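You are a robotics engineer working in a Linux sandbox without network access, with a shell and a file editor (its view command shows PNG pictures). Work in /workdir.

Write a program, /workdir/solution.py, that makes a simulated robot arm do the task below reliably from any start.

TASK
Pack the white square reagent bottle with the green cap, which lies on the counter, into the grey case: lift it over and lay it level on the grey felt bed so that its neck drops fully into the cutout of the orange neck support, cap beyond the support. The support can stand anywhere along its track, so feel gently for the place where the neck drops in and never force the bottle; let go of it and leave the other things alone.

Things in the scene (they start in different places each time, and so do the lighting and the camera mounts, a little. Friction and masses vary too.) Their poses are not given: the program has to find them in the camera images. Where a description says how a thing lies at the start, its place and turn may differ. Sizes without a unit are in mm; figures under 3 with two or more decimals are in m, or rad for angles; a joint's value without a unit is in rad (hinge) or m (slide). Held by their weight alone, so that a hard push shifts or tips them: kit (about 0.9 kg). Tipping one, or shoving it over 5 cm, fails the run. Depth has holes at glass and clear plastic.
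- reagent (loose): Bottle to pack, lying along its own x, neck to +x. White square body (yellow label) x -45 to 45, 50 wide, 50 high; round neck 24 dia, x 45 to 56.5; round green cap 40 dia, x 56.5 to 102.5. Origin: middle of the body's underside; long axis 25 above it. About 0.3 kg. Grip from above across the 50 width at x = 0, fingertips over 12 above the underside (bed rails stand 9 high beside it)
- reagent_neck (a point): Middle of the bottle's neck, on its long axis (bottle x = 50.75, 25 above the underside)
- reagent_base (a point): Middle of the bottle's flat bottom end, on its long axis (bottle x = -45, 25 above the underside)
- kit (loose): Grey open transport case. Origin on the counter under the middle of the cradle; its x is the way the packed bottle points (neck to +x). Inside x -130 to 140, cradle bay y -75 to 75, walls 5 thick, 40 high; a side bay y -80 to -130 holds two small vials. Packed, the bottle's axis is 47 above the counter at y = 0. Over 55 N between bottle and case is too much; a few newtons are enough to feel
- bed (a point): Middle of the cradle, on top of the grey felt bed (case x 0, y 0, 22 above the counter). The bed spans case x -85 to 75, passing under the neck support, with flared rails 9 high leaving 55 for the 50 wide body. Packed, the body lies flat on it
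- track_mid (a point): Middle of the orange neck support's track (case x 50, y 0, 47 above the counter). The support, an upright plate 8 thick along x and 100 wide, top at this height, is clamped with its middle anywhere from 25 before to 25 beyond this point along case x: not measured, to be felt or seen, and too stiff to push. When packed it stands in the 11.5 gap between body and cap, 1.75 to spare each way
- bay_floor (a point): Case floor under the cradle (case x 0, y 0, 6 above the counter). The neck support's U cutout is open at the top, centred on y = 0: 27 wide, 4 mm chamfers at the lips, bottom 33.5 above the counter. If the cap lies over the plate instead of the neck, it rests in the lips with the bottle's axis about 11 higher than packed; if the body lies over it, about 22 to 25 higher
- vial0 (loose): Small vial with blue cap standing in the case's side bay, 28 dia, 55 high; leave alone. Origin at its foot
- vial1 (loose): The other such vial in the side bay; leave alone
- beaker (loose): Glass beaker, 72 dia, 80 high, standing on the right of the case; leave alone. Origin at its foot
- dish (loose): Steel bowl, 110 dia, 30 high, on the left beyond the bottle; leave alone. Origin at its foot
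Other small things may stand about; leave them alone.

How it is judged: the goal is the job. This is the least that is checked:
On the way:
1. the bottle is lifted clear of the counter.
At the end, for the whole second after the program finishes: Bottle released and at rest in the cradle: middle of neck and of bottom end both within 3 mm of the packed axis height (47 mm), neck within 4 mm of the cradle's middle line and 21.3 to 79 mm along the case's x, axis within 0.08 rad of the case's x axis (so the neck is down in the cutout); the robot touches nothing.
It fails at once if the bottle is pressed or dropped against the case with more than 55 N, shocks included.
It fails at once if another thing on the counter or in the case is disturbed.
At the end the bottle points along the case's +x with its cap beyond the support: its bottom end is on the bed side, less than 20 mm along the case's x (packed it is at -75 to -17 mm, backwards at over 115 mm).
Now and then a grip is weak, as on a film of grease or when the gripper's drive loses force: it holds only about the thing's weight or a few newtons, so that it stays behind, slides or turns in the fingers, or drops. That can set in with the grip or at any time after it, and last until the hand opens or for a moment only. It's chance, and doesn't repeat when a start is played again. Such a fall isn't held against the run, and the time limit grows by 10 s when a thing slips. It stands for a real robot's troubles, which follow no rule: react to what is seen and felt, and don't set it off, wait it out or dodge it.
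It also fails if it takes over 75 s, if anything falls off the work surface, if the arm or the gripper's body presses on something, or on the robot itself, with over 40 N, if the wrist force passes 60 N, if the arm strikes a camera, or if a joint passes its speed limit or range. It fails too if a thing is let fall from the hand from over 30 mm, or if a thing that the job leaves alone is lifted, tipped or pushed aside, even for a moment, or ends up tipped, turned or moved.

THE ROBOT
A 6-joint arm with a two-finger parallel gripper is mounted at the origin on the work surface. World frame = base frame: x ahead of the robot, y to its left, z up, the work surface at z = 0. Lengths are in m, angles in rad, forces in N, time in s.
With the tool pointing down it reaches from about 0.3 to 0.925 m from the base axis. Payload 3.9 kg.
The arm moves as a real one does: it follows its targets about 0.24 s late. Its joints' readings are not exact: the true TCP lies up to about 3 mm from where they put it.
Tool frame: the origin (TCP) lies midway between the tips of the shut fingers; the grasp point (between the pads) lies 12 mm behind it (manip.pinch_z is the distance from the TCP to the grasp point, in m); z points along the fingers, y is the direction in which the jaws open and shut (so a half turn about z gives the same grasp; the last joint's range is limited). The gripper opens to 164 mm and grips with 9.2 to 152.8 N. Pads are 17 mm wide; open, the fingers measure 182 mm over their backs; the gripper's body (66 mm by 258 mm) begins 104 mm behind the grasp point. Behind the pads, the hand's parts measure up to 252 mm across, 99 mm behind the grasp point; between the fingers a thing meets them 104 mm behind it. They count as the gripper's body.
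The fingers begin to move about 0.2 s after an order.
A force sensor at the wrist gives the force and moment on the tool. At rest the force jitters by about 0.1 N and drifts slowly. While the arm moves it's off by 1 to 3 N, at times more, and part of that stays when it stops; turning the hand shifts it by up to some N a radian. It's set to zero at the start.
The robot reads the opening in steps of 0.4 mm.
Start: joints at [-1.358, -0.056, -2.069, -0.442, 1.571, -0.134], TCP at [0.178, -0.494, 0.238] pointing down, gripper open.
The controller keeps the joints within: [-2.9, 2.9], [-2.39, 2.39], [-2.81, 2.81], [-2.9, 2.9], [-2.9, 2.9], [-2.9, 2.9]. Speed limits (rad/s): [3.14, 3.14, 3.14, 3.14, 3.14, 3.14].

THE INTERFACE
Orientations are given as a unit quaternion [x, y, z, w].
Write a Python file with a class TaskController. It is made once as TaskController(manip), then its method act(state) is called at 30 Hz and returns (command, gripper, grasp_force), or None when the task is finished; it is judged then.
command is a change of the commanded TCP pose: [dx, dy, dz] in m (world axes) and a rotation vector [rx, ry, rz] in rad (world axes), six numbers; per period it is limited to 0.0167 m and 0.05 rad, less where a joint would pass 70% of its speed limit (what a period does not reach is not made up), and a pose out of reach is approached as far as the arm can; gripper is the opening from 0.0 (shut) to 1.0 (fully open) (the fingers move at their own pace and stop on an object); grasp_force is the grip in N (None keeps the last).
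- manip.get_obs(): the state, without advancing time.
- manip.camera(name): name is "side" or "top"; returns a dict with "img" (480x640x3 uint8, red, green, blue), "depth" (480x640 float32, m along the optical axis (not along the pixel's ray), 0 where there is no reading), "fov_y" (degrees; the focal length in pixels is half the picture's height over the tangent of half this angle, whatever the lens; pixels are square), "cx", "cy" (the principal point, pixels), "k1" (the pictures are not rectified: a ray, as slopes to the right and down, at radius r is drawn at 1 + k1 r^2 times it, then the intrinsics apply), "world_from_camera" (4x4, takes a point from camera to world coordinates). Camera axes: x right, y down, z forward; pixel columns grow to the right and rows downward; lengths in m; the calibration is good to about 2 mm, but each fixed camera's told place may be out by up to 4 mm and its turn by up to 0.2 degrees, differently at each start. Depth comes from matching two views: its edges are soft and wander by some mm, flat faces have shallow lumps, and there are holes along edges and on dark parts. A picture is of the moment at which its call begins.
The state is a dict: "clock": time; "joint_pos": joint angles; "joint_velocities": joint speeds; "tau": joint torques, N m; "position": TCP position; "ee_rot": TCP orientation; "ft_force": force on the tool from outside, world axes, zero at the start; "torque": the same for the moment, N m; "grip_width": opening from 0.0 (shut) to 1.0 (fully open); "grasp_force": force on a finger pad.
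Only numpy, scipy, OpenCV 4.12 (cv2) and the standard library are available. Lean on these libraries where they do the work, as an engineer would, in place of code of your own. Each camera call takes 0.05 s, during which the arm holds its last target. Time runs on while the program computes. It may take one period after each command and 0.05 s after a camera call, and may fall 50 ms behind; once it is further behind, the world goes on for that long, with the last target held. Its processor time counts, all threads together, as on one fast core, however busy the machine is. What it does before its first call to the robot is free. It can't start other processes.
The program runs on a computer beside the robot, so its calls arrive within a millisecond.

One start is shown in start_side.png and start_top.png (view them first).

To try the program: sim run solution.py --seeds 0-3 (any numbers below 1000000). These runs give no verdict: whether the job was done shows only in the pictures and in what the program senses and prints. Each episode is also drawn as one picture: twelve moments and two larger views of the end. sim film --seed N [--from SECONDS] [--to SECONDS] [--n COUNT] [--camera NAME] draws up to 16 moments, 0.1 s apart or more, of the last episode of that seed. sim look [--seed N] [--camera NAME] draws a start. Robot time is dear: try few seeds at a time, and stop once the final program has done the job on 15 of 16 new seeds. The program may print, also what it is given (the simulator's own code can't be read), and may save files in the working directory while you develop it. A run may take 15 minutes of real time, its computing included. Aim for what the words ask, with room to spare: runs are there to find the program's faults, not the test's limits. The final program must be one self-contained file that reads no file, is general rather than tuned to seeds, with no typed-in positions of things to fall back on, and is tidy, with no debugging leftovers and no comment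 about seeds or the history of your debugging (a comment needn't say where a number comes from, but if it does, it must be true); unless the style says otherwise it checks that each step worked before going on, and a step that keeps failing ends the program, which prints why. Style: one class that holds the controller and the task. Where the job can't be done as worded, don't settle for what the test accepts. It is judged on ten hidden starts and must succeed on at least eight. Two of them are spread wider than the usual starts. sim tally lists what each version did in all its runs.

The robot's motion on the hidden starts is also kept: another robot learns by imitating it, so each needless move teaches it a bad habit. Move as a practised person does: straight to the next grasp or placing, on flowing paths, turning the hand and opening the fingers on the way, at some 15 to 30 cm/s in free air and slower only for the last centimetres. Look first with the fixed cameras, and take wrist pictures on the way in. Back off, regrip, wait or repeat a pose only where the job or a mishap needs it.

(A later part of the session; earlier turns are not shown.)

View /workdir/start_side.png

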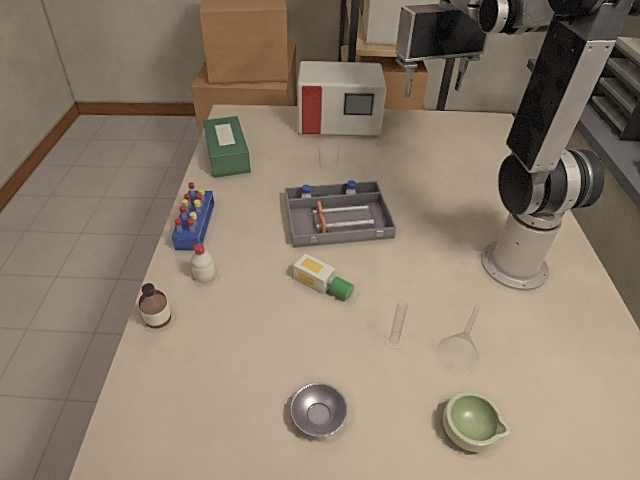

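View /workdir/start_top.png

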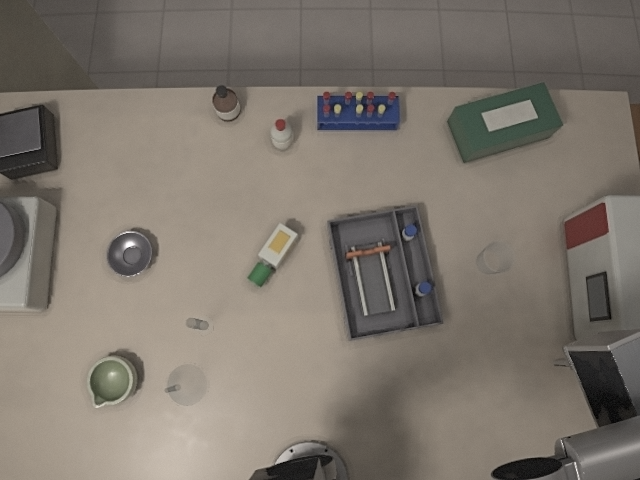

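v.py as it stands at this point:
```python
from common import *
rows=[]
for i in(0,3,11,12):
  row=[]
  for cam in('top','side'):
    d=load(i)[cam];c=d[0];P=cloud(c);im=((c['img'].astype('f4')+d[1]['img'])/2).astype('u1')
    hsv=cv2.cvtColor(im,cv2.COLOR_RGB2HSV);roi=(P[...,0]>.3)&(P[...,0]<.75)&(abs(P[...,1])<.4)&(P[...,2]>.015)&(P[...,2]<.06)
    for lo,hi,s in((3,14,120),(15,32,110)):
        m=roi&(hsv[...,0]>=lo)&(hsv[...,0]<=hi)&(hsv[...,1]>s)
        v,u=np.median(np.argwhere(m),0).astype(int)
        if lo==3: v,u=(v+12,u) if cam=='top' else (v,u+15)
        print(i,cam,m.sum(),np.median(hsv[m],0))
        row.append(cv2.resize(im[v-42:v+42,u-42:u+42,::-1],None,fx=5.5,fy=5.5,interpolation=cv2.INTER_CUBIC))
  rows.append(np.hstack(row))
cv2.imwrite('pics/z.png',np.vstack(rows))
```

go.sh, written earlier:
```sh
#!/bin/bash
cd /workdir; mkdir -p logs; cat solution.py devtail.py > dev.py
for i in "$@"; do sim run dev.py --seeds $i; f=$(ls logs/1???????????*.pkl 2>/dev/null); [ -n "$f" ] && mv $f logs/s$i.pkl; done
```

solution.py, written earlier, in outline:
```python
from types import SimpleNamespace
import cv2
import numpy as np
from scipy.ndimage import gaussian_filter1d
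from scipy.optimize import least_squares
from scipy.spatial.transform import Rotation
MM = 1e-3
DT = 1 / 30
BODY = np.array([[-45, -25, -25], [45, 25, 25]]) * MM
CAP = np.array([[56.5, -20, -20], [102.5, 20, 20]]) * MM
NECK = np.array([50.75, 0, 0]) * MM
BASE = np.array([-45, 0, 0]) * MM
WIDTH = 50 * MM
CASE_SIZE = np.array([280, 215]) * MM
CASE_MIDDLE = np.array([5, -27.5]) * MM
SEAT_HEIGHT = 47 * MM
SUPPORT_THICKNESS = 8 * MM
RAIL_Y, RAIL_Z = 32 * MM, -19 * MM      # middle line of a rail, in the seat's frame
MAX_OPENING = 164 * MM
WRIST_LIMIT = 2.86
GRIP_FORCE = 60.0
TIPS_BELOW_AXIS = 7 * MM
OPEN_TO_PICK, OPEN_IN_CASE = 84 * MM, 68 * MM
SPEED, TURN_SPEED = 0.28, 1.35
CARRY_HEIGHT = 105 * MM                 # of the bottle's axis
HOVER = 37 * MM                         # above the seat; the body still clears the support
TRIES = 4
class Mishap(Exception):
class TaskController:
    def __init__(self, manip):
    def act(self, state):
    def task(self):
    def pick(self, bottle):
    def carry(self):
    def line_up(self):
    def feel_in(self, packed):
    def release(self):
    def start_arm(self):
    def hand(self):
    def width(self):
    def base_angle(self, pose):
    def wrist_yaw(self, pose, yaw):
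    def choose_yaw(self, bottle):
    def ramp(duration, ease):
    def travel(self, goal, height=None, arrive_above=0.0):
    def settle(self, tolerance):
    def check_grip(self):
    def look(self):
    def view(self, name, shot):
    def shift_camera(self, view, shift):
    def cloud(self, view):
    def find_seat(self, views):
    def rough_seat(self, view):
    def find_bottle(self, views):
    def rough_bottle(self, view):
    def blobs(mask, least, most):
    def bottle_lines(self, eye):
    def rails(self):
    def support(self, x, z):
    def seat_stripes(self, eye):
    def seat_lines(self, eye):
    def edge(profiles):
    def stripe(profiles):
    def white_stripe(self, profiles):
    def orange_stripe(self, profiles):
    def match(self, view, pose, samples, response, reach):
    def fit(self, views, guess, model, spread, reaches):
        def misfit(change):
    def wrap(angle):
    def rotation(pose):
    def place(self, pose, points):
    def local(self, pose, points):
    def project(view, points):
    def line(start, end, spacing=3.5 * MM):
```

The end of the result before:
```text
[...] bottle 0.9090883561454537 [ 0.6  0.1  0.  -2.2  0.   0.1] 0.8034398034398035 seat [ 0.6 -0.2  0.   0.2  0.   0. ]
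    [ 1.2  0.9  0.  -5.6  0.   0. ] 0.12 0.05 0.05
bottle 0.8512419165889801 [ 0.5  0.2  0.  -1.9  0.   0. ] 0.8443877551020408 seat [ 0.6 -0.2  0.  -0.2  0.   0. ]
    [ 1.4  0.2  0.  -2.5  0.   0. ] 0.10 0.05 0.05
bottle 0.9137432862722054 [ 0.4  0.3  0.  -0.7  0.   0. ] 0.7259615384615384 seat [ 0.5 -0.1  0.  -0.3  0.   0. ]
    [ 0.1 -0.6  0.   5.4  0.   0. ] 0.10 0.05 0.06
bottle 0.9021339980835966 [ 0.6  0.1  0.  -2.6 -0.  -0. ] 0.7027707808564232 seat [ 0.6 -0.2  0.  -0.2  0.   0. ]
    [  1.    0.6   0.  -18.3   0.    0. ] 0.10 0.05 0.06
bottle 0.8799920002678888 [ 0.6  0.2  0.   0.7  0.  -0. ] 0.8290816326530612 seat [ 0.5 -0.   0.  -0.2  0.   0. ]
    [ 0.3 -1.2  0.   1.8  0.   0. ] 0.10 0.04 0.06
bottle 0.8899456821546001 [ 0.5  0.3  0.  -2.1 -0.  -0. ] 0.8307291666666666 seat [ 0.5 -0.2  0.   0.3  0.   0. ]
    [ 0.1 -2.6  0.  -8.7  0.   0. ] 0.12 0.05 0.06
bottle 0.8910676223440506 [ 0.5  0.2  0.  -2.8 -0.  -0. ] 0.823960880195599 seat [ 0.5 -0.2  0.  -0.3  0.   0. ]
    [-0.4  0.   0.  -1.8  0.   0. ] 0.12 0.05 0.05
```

```bash
cd /workdir; ./go.sh 0 1; ls pics logs
```

```text
seed 0: ran (25.99 s, 0.12 s of it while the program computed)
  peaks (forces smoothed over 0.04 s; joint_speed as a share of its limit): {'wrist_N': 6.77, 'joint_speed': 0.3}
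  printed:
    bottle 0.9152877157571003 [ 0.53  0.31  0.02 -0.9   0.01 -0.  ] 0.8092909535452323 seat [ 0.6  -0.07  0.05 -0.34  0.    0.  ]
    inhand [ -0.73  -1.29  -2.67  -1.2    2.15 -50.79] 0.7770700636942676 [0, 157] clock 7.725
    contact h 4.882179242019648
    play 0 [ 2.83 -0.49] centre 1.17
    play 1 [ 5.18 -5.91] centre -0.36
seed 0 drawn, picture: /workdir/pics/film_19_0.png
1 run
seed 1: ran (25.14 s, 0.14 s of it while the program computed)
  peaks (forces smoothed over 0.04 s; joint_speed as a share of its limit): {'wrist_N': 4.87, 'joint_speed': 0.24}
  printed:
    bottle 0.929666251251206 [ 0.56  0.26  0.02  0.51 -0.01  0.04] 0.8423645320197044 seat [ 0.56 -0.16  0.05  0.31  0.    0.  ]
    inhand [ -0.58   2.73   0.3  -15.35   2.27  14.91] 0.827906976744186 [30, 185] clock 7.8417
    contact h 5.516905437203276
    play 0 [ 2.37 -0.71] centre 0.83
    play 1 [ 3.25 -5.77] centre -1.26
seed 1 drawn, picture: /workdir/pics/film_20_1.png
1 run
logs:
s0.pkl
s1.pkl

pics:
all_side.png
all_top.png
film_19_0.png
film_20_1.png
z.png
```

```bash
cd /workdir; cat > show.py <<'E'
import sys,pickle
from solution import *
np.set_printoptions(precision=2,suppress=True,linewidth=220)
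d=pickle.load(open(f'logs/s{sys.argv[1]}.pkl','rb'));a,b,k=map(float,sys.argv[2:5])
for st,t,o,ph in d['log'][::int(k)]:
    if a<=st['clock']<=b: print('%.2f %-8s'%(st['clock'],ph[:8]),'z %.1f %.1f'%(t[2]*1e3,st['position'][2]*1e3),'xy',((st['position']-t[:3])[:2]*1e3).round(1),'F',st['ft_force'],'T',st['torque']*10,'w %.1f g %.1f'%(st['grip_width']*164,st['grasp_force']),'q6 %.2f'%st['joint_pos'][5])
E
python3 show.py 0 0 8 4;python3 show.py 0 8 12.5 2
cat > v.py <<'E'
import sys,pickle
from solution import *
rows=[]
for i in sys.argv[1:]:
    d=pickle.load(open(f'logs/s{i}.pkl','rb'));s=TaskController(None);row=[]
    for n,sh,c,h in d['shots'][2:4]:
        v=s.view(n,sh);p=s.project(v,h[:3])[0]
        row.append(cv2.warpAffine(v.img[:,:,::-1],np.c_[np.eye(2)*4,350-4*p],(700,700),flags=cv2.INTER_CUBIC))
    rows.append(np.hstack(row))
cv2.imwrite('pics/z.png',np.vstack(rows))
E
python3 v.py 0 1
```

View /workdir/pics/z.png

View /workdir/pics/film_20_1.png

```text
0.00 pick     z 238.4 238.4 xy [-0. -0.] F [0. 0. 0.] T [-0.   -0.01  0.  ] w 163.9 g 0.0 q6 -0.13
0.36 pick     z 238.4 238.4 xy [-2.4 -5.6] F [-0.03 -0.27 -0.05] T [-0.    0.02  0.04] w 163.9 g 0.0 q6 -0.13
0.49 pick     z 238.4 239.5 xy [-10.9 -26. ] F [-0.53 -1.08  0.27] T [-1.35  0.64  0.02] w 159.1 g 0.0 q6 -0.13
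0.62 pick     z 238.4 239.4 xy [-20.7 -48.7] F [-1.71 -1.44 -0.5 ] T [-2.01  0.8  -0.03] w 140.4 g 0.0 q6 -0.12
0.76 pick     z 238.4 239.2 xy [-25.5 -60.4] F [-2.77 -2.35  0.85] T [-1.    0.66  0.01] w 120.9 g 0.0 q6 -0.10
0.89 pick     z 238.4 239.6 xy [-26.9 -64.9] F [-0.86 -1.14 -1.59] T [-0.26  0.32  0.09] w 101.1 g 0.0 q6 -0.07
1.02 pick     z 238.4 239.7 xy [-27.2 -66.4] F [ 1.81  0.86 -0.08] T [-0.13  0.08  0.  ] w 85.5 g 0.0 q6 -0.03
1.16 pick     z 238.4 239.8 xy [-27.2 -66.8] F [ 0.24  0.25 -0.03] T [-0.14  0.2  -0.09] w 83.9 g 0.0 q6 0.01
1.29 pick     z 238.4 239.7 xy [-27.1 -66.9] F [-1.55 -0.68 -0.17] T [ 0.04  0.14 -0.06] w 83.9 g 0.0 q6 0.07
1.43 pick     z 238.4 239.6 xy [-27. -67.] F [ 0.02 -0.46 -1.79] T [ 0.01  0.15 -0.08] w 83.9 g 0.0 q6 0.13
1.56 pick     z 238.4 239.5 xy [-26.9 -67.1] F [-1.32  0.78  0.29] T [0.11 0.08 0.04] w 83.9 g 0.0 q6 0.20
1.69 pick     z 238.4 239.3 xy [-26.9 -67.1] F [-0.34 -0.52 -0.79] T [-0.06  0.15 -0.  ] w 83.9 g 0.0 q6 0.27
1.82 pick     z 238.4 239.2 xy [-26.9 -67.2] F [-0.22  0.31  0.18] T [0.04 0.1  0.  ] w 83.9 g 0.0 q6 0.35
1.96 pick     z 238.4 239.1 xy [-26.9 -67.3] F [ 0.85 -1.18 -0.33] T [0.03 0.2  0.01] w 83.9 g 0.0 q6 0.44
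2.09 pick     z 238.4 238.9 xy [-27.4 -67.2] F [-0.32  0.44 -0.33] T [0.15 0.26 0.06] w 83.9 g 0.0 q6 0.53
2.23 pick     z 238.4 238.0 xy [-28.3 -67. ] F [-1.18 -0.43  0.35] T [-0.11  0.1   0.09] w 83.9 g 0.0 q6 0.62
2.36 pick     z 238.4 238.1 xy [-28.4 -67.3] F [-1.1   0.44 -0.57] T [0.13 0.19 0.09] w 83.9 g 0.0 q6 0.70
2.49 pick     z 238.4 238.2 xy [-28.6 -67.5] F [-1.62  0.06 -0.85] T [-0.15  0.05  0.06] w 83.9 g 0.0 q6 0.79
2.62 pick     z 238.4 238.3 xy [-28.7 -67.7] F [-0.15 -0.56 -0.31] T [-0.1   0.15  0.06] w 83.9 g 0.0 q6 0.87
2.76 pick     z 238.4 238.5 xy [-28.8 -67.9] F [ 0.99  1.72 -1.54] T [-0.02  0.   -0.01] w 83.9 g 0.0 q6 0.95
2.89 pick     z 238.2 238.7 xy [-28.9 -68. ] F [-0.43 -1.39  0.66] T [-0.06  0.12  0.03] w 83.9 g 0.0 q6 1.01
3.02 pick     z 233.2 238.8 xy [-29.  -68.1] F [-0.56 -1.55  1.98] T [-0.12 -0.01 -0.03] w 83.9 g 0.0 q6 1.08
3.16 pick     z 217.5 237.4 xy [-28.9 -68.1] F [-1.   -0.11 -0.11] T [-0.17  0.08  0.09] w 83.9 g 0.0 q6 1.13
3.29 pick     z 192.1 230.0 xy [-28.6 -68. ] F [-0.03 -0.36  0.71] T [-0.09  0.13 -0.06] w 83.9 g 0.0 q6 1.18
3.42 pick     z 163.6 213.7 xy [-27.8 -66.6] F [-1.35 -0.15  1.8 ] T [-0.18  0.04  0.02] w 83.9 g 0.0 q6 1.22
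3.56 pick     z 135.1 190.2 xy [-22.2 -54. ] F [ 0.88 -1.52 -0.46] T [ 0.45 -0.21  0.06] w 83.9 g 0.0 q6 1.26
3.69 pick     z 106.6 163.2 xy [-12.2 -30.1] F [-0.06  0.49  0.43] T [ 1.56 -0.56  0.03] w 83.9 g 0.0 q6 1.29
3.83 pick     z 78.1 134.9 xy [ -4.4 -11.4] F [1.34 1.22 0.08] T [ 1.47 -0.39  0.06] w 83.9 g 0.0 q6 1.31
3.96 pick     z 50.3 106.9 xy [-0.5 -3.2] F [-0.52  1.56 -0.4 ] T [ 0.68 -0.2   0.08] w 83.9 g 0.0 q6 1.32
4.09 pick     z 29.1 78.3 xy [ 0.5 -0.5] F [-0.12 -0.22 -0.01] T [ 0.4  -0.11  0.02] w 83.9 g 0.0 q6 1.32
4.22 pick     z 19.2 52.4 xy [0.6 0.2] F [ 0.01 -1.03 -0.49] T [ 0.09 -0.17  0.04] w 83.9 g 0.0 q6 1.32
4.36 pick     z 17.6 33.6 xy [0.2 0.2] F [-0.66 -0.05 -2.  ] T [-0.05  0.1  -0.01] w 83.9 g 0.0 q6 1.32
4.49 pick     z 17.6 23.8 xy [0.1 0.2] F [-0.31  0.48 -0.91] T [-0.06 -0.04  0.04] w 83.9 g 0.0 q6 1.32
4.62 pick     z 17.6 20.1 xy [0.2 0.2] F [-0.52 -0.18 -0.33] T [-0.    0.22  0.03] w 83.9 g 0.0 q6 1.32
4.76 pick     z 17.6 18.7 xy [0.1 0.1] F [-0.55 -0.06 -0.29] T [-0.06  0.05  0.02] w 83.9 g 0.0 q6 1.32
4.89 pick     z 17.6 18.2 xy [0.1 0.1] F [-0.41  0.11 -0.31] T [ 0.05  0.07 -0.01] w 78.8 g 0.0 q6 1.32
5.03 pick     z 17.6 17.9 xy [ 0.1 -0. ] F [-0.64  0.15 -0.38] T [-0.01  0.1   0.05] w 60.5 g 0.0 q6 1.32
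5.16 carry    z 17.9 17.9 xy [0.1 0. ] F [-1.34 -0.17  0.99] T [-0.8   2.02 -0.03] w 49.7 g 60.0 q6 1.32
5.29 carry    z 26.4 17.9 xy [0.1 0. ] F [-1.19 -0.11  1.19] T [-0.76  1.72 -0.03] w 49.7 g 60.0 q6 1.32
5.42 carry    z 48.1 19.2 xy [-1.3 -0.6] F [-0.63  0.1  -5.85] T [0.59 0.33 0.04] w 49.7 g 60.0 q6 1.32
5.56 carry    z 73.7 30.5 xy [-1.9  2.4] F [-0.32  0.21 -4.36] T [0.61 0.42 0.1 ] w 49.7 g 60.0 q6 1.32
5.69 carry    z 92.7 50.9 xy [-2.8 20.6] F [-0.2   1.32 -3.21] T [1.88 0.69 0.02] w 49.7 g 60.0 q6 1.32
5.83 carry    z 98.0 72.9 xy [-4.5 47.1] F [-0.66  0.99 -2.81] T [ 2.99  1.26 -0.09] w 49.7 g 60.0 q6 1.29
5.96 carry    z 98.0 89.2 xy [-4.3 63.9] F [ 0.51  1.89 -1.5 ] T [ 2.56  0.44 -0.05] w 49.7 g 60.0 q6 1.23
6.09 carry    z 98.0 95.5 xy [-4.7 70. ] F [ 0.1   1.47 -3.51] T [ 1.25  0.52 -0.03] w 49.7 g 60.0 q6 1.13
6.22 carry    z 98.0 97.0 xy [-5.3 71.7] F [-2.05 -1.36 -3.43] T [0.5  0.79 0.13] w 49.7 g 60.0 q6 1.01
6.36 carry    z 98.0 97.7 xy [-5.3 72.4] F [-0.98 -0.37 -3.89] T [0.4  0.62 0.03] w 49.7 g 60.0 q6 0.89
6.49 carry    z 97.9 97.8 xy [-5.2 72.6] F [-2.4   0.18 -5.52] T [0.49 0.77 0.05] w 49.7 g 60.0 q6 0.77
6.62 carry    z 96.4 97.8 xy [-5.2 72.8] F [-1.4  -0.05 -3.65] T [0.33 0.81 0.06] w 49.7 g 60.0 q6 0.64
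6.76 carry    z 92.8 97.4 xy [-5.1 72.8] F [-1.13 -0.5  -3.43] T [0.33 0.83 0.1 ] w 49.7 g 60.0 q6 0.52
6.89 carry    z 87.5 96.2 xy [-4.3 66.9] F [-0.69 -0.71 -1.61] T [0.1  0.63 0.14] w 49.7 g 60.0 q6 0.39
7.03 carry    z 82.2 91.9 xy [-3.6 45.9] F [-1.05 -2.18 -3.88] T [-1.7   1.14  0.  ] w 49.7 g 60.0 q6 0.27
7.16 carry    z 78.6 86.9 xy [-2.1 20.9] F [-0.14 -0.73 -2.18] T [-2.61  0.51  0.04] w 49.7 g 60.0 q6 0.19
7.29 carry    z 77.1 82.4 xy [-1.3  7.5] F [-1.71 -1.61 -4.72] T [-1.68  1.04  0.07] w 49.7 g 60.0 q6 0.14
7.42 carry    z 77.0 79.6 xy [-0.3  2.4] F [-1.32 -0.3  -4.35] T [-0.48  0.81  0.13] w 49.7 g 60.0 q6 0.12
7.56 carry    z 77.0 78.3 xy [0.3 0.7] F [-0.62  0.13 -4.13] T [0.12 0.95 0.13] w 49.7 g 60.0 q6 0.12
7.69 carry    z 77.0 77.8 xy [0.5 0.1] F [-0.62  0.32 -3.98] T [0.21 0.73 0.02] w 49.7 g 60.0 q6 0.12
7.92 feel_in  z 76.7 77.3 xy [ 0.2 -0.2] F [-0.63  0.3  -3.95] T [0.19 0.84 0.12] w 49.7 g 60.0 q6 0.12
8.06 feel_in  z 75.0 77.1 xy [-0.1 -0.9] F [-0.57  0.19 -4.05] T [0.2  0.82 0.  ] w 49.7 g 60.0 q6 0.12
8.12 feel_in  z 74.3 76.9 xy [-0.1 -1.3] F [-0.83  0.21 -3.75] T [0.28 0.75 0.08] w 49.7 g 60.0 q6 0.12
8.19 feel_in  z 74.1 76.4 xy [-0.1 -1.4] F [-0.77  0.21 -3.68] T [0.11 0.85 0.04] w 49.7 g 60.0 q6 0.12
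8.26 feel_in  z 73.7 75.7 xy [-0.1 -1.3] F [-0.69 -0.45 -3.89] T [-0.21  0.93  0.12] w 49.7 g 60.0 q6 0.12
8.32 feel_in  z 72.9 75.1 xy [-0.1 -1.2] F [-1.12 -0.8  -3.57] T [0.03 0.99 0.09] w 49.7 g 60.0 q6 0.12
8.39 feel_in  z 72.1 74.6 xy [-0.1 -0.9] F [-1.26 -0.33 -3.5 ] T [0.13 1.11 0.06] w 49.7 g 60.0 q6 0.12
8.46 feel_in  z 71.3 74.1 xy [-0.  -0.7] F [-1.14 -0.09 -3.64] T [0.1  0.94 0.21] w 49.7 g 60.0 q6 0.12
8.53 feel_in  z 70.5 73.5 xy [ 0.  -0.6] F [-1.08  0.1  -4.02] T [ 0.13  0.9  -0.03] w 49.7 g 60.0 q6 0.12
8.59 feel_in  z 69.7 72.8 xy [ 0.  -0.4] F [-0.99 -0.1  -4.2 ] T [0.09 0.99 0.16] w 49.7 g 60.0 q6 0.12
8.66 feel_in  z 68.9 72.0 xy [ 0.  -0.3] F [-1.12 -0.68 -4.27] T [0.17 1.06 0.05] w 49.7 g 60.0 q6 0.12
8.72 feel_in  z 68.1 71.3 xy [ 0.  -0.3] F [-0.67 -0.12 -3.71] T [0.16 0.99 0.17] w 49.7 g 60.0 q6 0.12
8.79 feel_in  z 67.3 70.5 xy [ 0.  -0.2] F [-0.59 -0.12 -4.01] T [0.17 0.89 0.06] w 49.7 g 60.0 q6 0.12
8.86 feel_in  z 66.5 69.7 xy [ 0.1 -0.1] F [-1.15 -0.09 -4.26] T [0.13 0.97 0.06] w 49.7 g 60.0 q6 0.12
8.93 feel_in  z 65.7 68.9 xy [ 0.1 -0.1] F [-1.18 -0.22 -3.59] T [0.11 0.91 0.13] w 49.7 g 60.0 q6 0.12
8.99 feel_in  z 64.9 68.1 xy [ 0.1 -0.1] F [-1.21 -0.55 -3.44] T [0.13 0.93 0.11] w 49.7 g 60.0 q6 0.12
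9.06 feel_in  z 64.1 67.3 xy [ 0.  -0.1] F [-1.61 -0.49 -3.97] T [0.02 1.   0.12] w 49.7 g 60.0 q6 0.12
9.12 feel_in  z 63.3 66.5 xy [ 0.1 -0.1] F [-1.12 -0.28 -3.62] T [0.11 0.95 0.03] w 49.7 g 60.0 q6 0.12
9.19 feel_in  z 62.5 65.7 xy [ 0.1 -0.1] F [-0.99 -0.66 -3.75] T [0.04 0.98 0.07] w 49.7 g 60.0 q6 0.12
9.26 feel_in  z 61.7 64.9 xy [ 0.  -0.1] F [-1.08 -0.24 -3.58] T [0.12 0.92 0.01] w 49.7 g 60.0 q6 0.12
9.32 feel_in  z 60.9 64.1 xy [ 0.  -0.1] F [-0.79  0.01 -3.77] T [ 0.03  0.85 -0.04] w 49.7 g 60.0 q6 0.12
9.39 feel_in  z 60.1 63.3 xy [ 0.  -0.1] F [-1.24  0.01 -3.84] T [0.21 0.96 0.06] w 49.7 g 60.0 q6 0.12
9.46 feel_in  z 59.3 62.5 xy [ 0.1 -0.1] F [-1.12 -0.35 -3.82] T [0.09 0.88 0.03] w 49.7 g 60.0 q6 0.12
9.53 feel_in  z 58.5 61.7 xy [ 0.  -0.1] F [-0.8  -0.18 -4.27] T [-0.07  0.86  0.08] w 49.7 g 60.0 q6 0.12
9.59 feel_in  z 57.7 60.9 xy [ 0.1 -0.1] F [-0.79 -0.31 -3.66] T [0.08 0.95 0.1 ] w 49.7 g 60.0 q6 0.12
9.66 feel_in  z 56.9 60.1 xy [ 0.1 -0.1] F [-0.87 -0.81 -3.75] T [-0.09  0.99 -0.01] w 49.7 g 60.0 q6 0.12
9.72 feel_in  z 56.1 59.3 xy [ 0.  -0.1] F [-1.11 -0.5  -4.26] T [-0.05  0.9   0.07] w 49.7 g 60.0 q6 0.12
9.79 feel_in  z 55.3 58.5 xy [ 0.1 -0.1] F [-1.24 -0.23 -3.91] T [ 0.05  0.98 -0.01] w 49.7 g 60.0 q6 0.12
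9.86 feel_in  z 54.5 57.7 xy [ 0.  -0.1] F [-1.25 -0.28 -3.78] T [0.05 0.88 0.01] w 49.7 g 60.0 q6 0.12
9.93 feel_in  z 53.7 56.9 xy [ 0.  -0.1] F [-0.88 -0.21 -3.71] T [0.03 0.96 0.04] w 49.7 g 60.0 q6 0.12
9.99 feel_in  z 52.9 56.1 xy [ 0.1 -0.1] F [-1.41 -0.08 -3.99] T [-0.06  1.1   0.07] w 49.7 g 60.0 q6 0.12
10.06 feel_in  z 52.1 55.3 xy [ 0.  -0.1] F [-0.89  0.38 -3.79] T [0.22 0.97 0.01] w 49.7 g 60.0 q6 0.12
10.12 feel_in  z 51.3 54.5 xy [ 0.  -0.1] F [-0.7   0.42 -4.06] T [0.26 0.76 0.03] w 49.7 g 60.0 q6 0.12
10.19 feel_in  z 50.5 53.7 xy [ 0.1 -0.1] F [-0.88  0.32 -3.72] T [0.15 0.99 0.06] w 49.7 g 60.0 q6 0.12
10.26 feel_in  z 49.7 52.9 xy [ 0.1 -0.1] F [-1.35 -0.17 -4.15] T [0.07 0.97 0.11] w 49.7 g 60.0 q6 0.12
10.32 feel_in  z 48.9 52.1 xy [ 0.  -0.1] F [-0.77 -0.22 -3.75] T [0.12 0.81 0.04] w 49.7 g 60.0 q6 0.12
10.39 feel_in  z 48.1 51.3 xy [ 0.  -0.1] F [-1.02  0.05 -4.24] T [0.12 0.86 0.09] w 49.7 g 60.0 q6 0.12
10.46 feel_in  z 47.3 50.5 xy [ 0.  -0.1] F [-0.86  0.1  -4.18] T [0.13 0.85 0.18] w 49.7 g 60.0 q6 0.12
10.53 feel_in  z 46.5 49.7 xy [ 0.1 -0.1] F [-1.12 -0.12 -3.85] T [0.08 0.95 0.09] w 49.7 g 60.0 q6 0.12
10.59 feel_in  z 45.7 48.9 xy [ 0.1 -0.1] F [-0.86  0.03 -3.68] T [0.13 1.03 0.11] w 49.7 g 60.0 q6 0.12
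10.66 feel_in  z 44.9 48.1 xy [ 0.1 -0.1] F [-0.43 -0.65 -3.65] T [ 0.05  0.79 -0.04] w 49.7 g 60.0 q6 0.12
10.72 feel_in  z 44.1 47.3 xy [ 0.  -0.1] F [-0.86 -0.36 -3.6 ] T [0.18 0.82 0.12] w 49.7 g 60.0 q6 0.12
10.79 feel_in  z 44.2 46.8 xy [ 0.3 -0.4] F [-3.9  -3.39  1.68] T [-6.83  7.18  0.14] w 49.7 g 60.0 q6 0.12
10.86 feel_in  z 45.0 46.3 xy [ 0.5 -0.8] F [-4.75 -4.8   5.22] T [-11.14  10.37   0.38] w 49.7 g 60.0 q6 0.12
10.93 feel_in  z 46.5 45.9 xy [ 0.7 -0.9] F [-1.39 -3.62 -0.3 ] T [-8.84  1.92 -0.58] w 49.7 g 60.0 q6 0.12
10.99 feel_in  z 48.0 45.1 xy [ 0.1 -0.6] F [-1.62 -2.81 -4.64] T [-8.02  2.39 -0.72] w 49.7 g 60.0 q6 0.12
11.06 feel_in  z 48.8 45.0 xy [-0.1 -0.4] F [-0.63 -2.76 -4.04] T [-7.29  0.88 -0.47] w 49.7 g 60.0 q6 0.12
11.12 feel_in  z 48.9 45.1 xy [-0.7 -0.2] F [ 0.18 -3.06 -5.87] T [-7.11 -3.01 -0.34] w 49.7 g 60.0 q6 0.12
11.19 feel_in  z 48.9 45.8 xy [-1.   0.2] F [-0.07 -1.51 -5.41] T [-4.61 -2.59 -0.06] w 49.7 g 60.0 q6 0.12
11.26 feel_in  z 48.9 46.7 xy [-1.   0.4] F [-1.35 -0.64 -3.83] T [-0.08  0.72  0.2 ] w 49.7 g 60.0 q6 0.12
11.32 feel_in  z 48.9 47.4 xy [-0.8  0.5] F [-1.69 -0.47 -4.28] T [-0.2   1.07  0.13] w 49.7 g 60.0 q6 0.12
11.39 feel_in  z 48.9 48.0 xy [-0.5  0.4] F [-1.23 -0.21 -3.98] T [0.01 0.99 0.17] w 49.7 g 60.0 q6 0.12
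11.46 feel_in  z 48.9 48.4 xy [-0.4  0.4] F [-0.76 -0.29 -4.25] T [0.04 0.88 0.15] w 49.7 g 60.0 q6 0.12
11.53 feel_in  z 48.9 48.6 xy [-0.3  0.4] F [-1.12 -0.15 -4.32] T [0.09 0.87 0.1 ] w 49.7 g 60.0 q6 0.12
11.59 feel_in  z 48.9 48.8 xy [-0.4  0.4] F [-1.04  0.21 -3.95] T [0.4  0.92 0.1 ] w 49.7 g 60.0 q6 0.12
11.66 feel_in  z 48.9 48.9 xy [-0.4  0.4] F [-1.04 -0.18 -3.86] T [0.03 1.01 0.11] w 49.7 g 60.0 q6 0.12
11.72 feel_in  z 48.9 48.9 xy [-0.4  0.3] F [-0.9  -0.18 -3.93] T [0.11 0.88 0.1 ] w 49.7 g 60.0 q6 0.12
11.79 feel_in  z 48.9 49.0 xy [-0.4  0.2] F [-0.86 -0.14 -4.36] T [0.14 0.96 0.06] w 49.7 g 60.0 q6 0.12
11.86 feel_in  z 48.9 49.1 xy [-0.4  0.2] F [-0.95 -0.09 -4.04] T [-0.05  0.81  0.  ] w 49.7 g 60.0 q6 0.12
11.93 feel_in  z 48.9 49.2 xy [-0.4  0.2] F [-0.7  -0.24 -4.07] T [0.15 0.82 0.1 ] w 49.7 g 60.0 q6 0.12
11.99 feel_in  z 48.9 49.4 xy [-0.3  0.1] F [-0.67 -0.06 -4.21] T [0.13 0.93 0.03] w 49.7 g 60.0 q6 0.12
12.06 feel_in  z 48.9 49.5 xy [-0.3  0.1] F [-0.7  -0.02 -4.4 ] T [0.08 0.91 0.05] w 49.7 g 60.0 q6 0.12
12.12 feel_in  z 48.9 49.6 xy [-0.2  0.1] F [-0.63 -0.29 -4.2 ] T [0.08 0.91 0.09] w 49.7 g 60.0 q6 0.12
12.19 feel_in  z 48.9 49.6 xy [-0.2  0.1] F [-0.76 -0.18 -4.25] T [ 0.1   1.04 -0.02] w 49.7 g 60.0 q6 0.12
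12.26 feel_in  z 48.9 49.5 xy [-0.2  0.2] F [-0.93  0.16 -4.2 ] T [ 0.22  0.96 -0.01] w 49.7 g 60.0 q6 0.12
12.32 feel_in  z 48.9 49.5 xy [-0.2  0.2] F [-1.1   0.21 -4.18] T [0.13 1.06 0.09] w 49.7 g 60.0 q6 0.12
12.39 feel_in  z 48.9 49.3 xy [-0.4  0.2] F [-1.18  0.12 -4.07] T [0.19 1.07 0.08] w 49.7 g 60.0 q6 0.12
12.46 feel_in  z 48.9 49.2 xy [-0.4  0.2] F [-1.28  0.15 -4.16] T [0.2  0.98 0.11] w 49.7 g 60.0 q6 0.12
```

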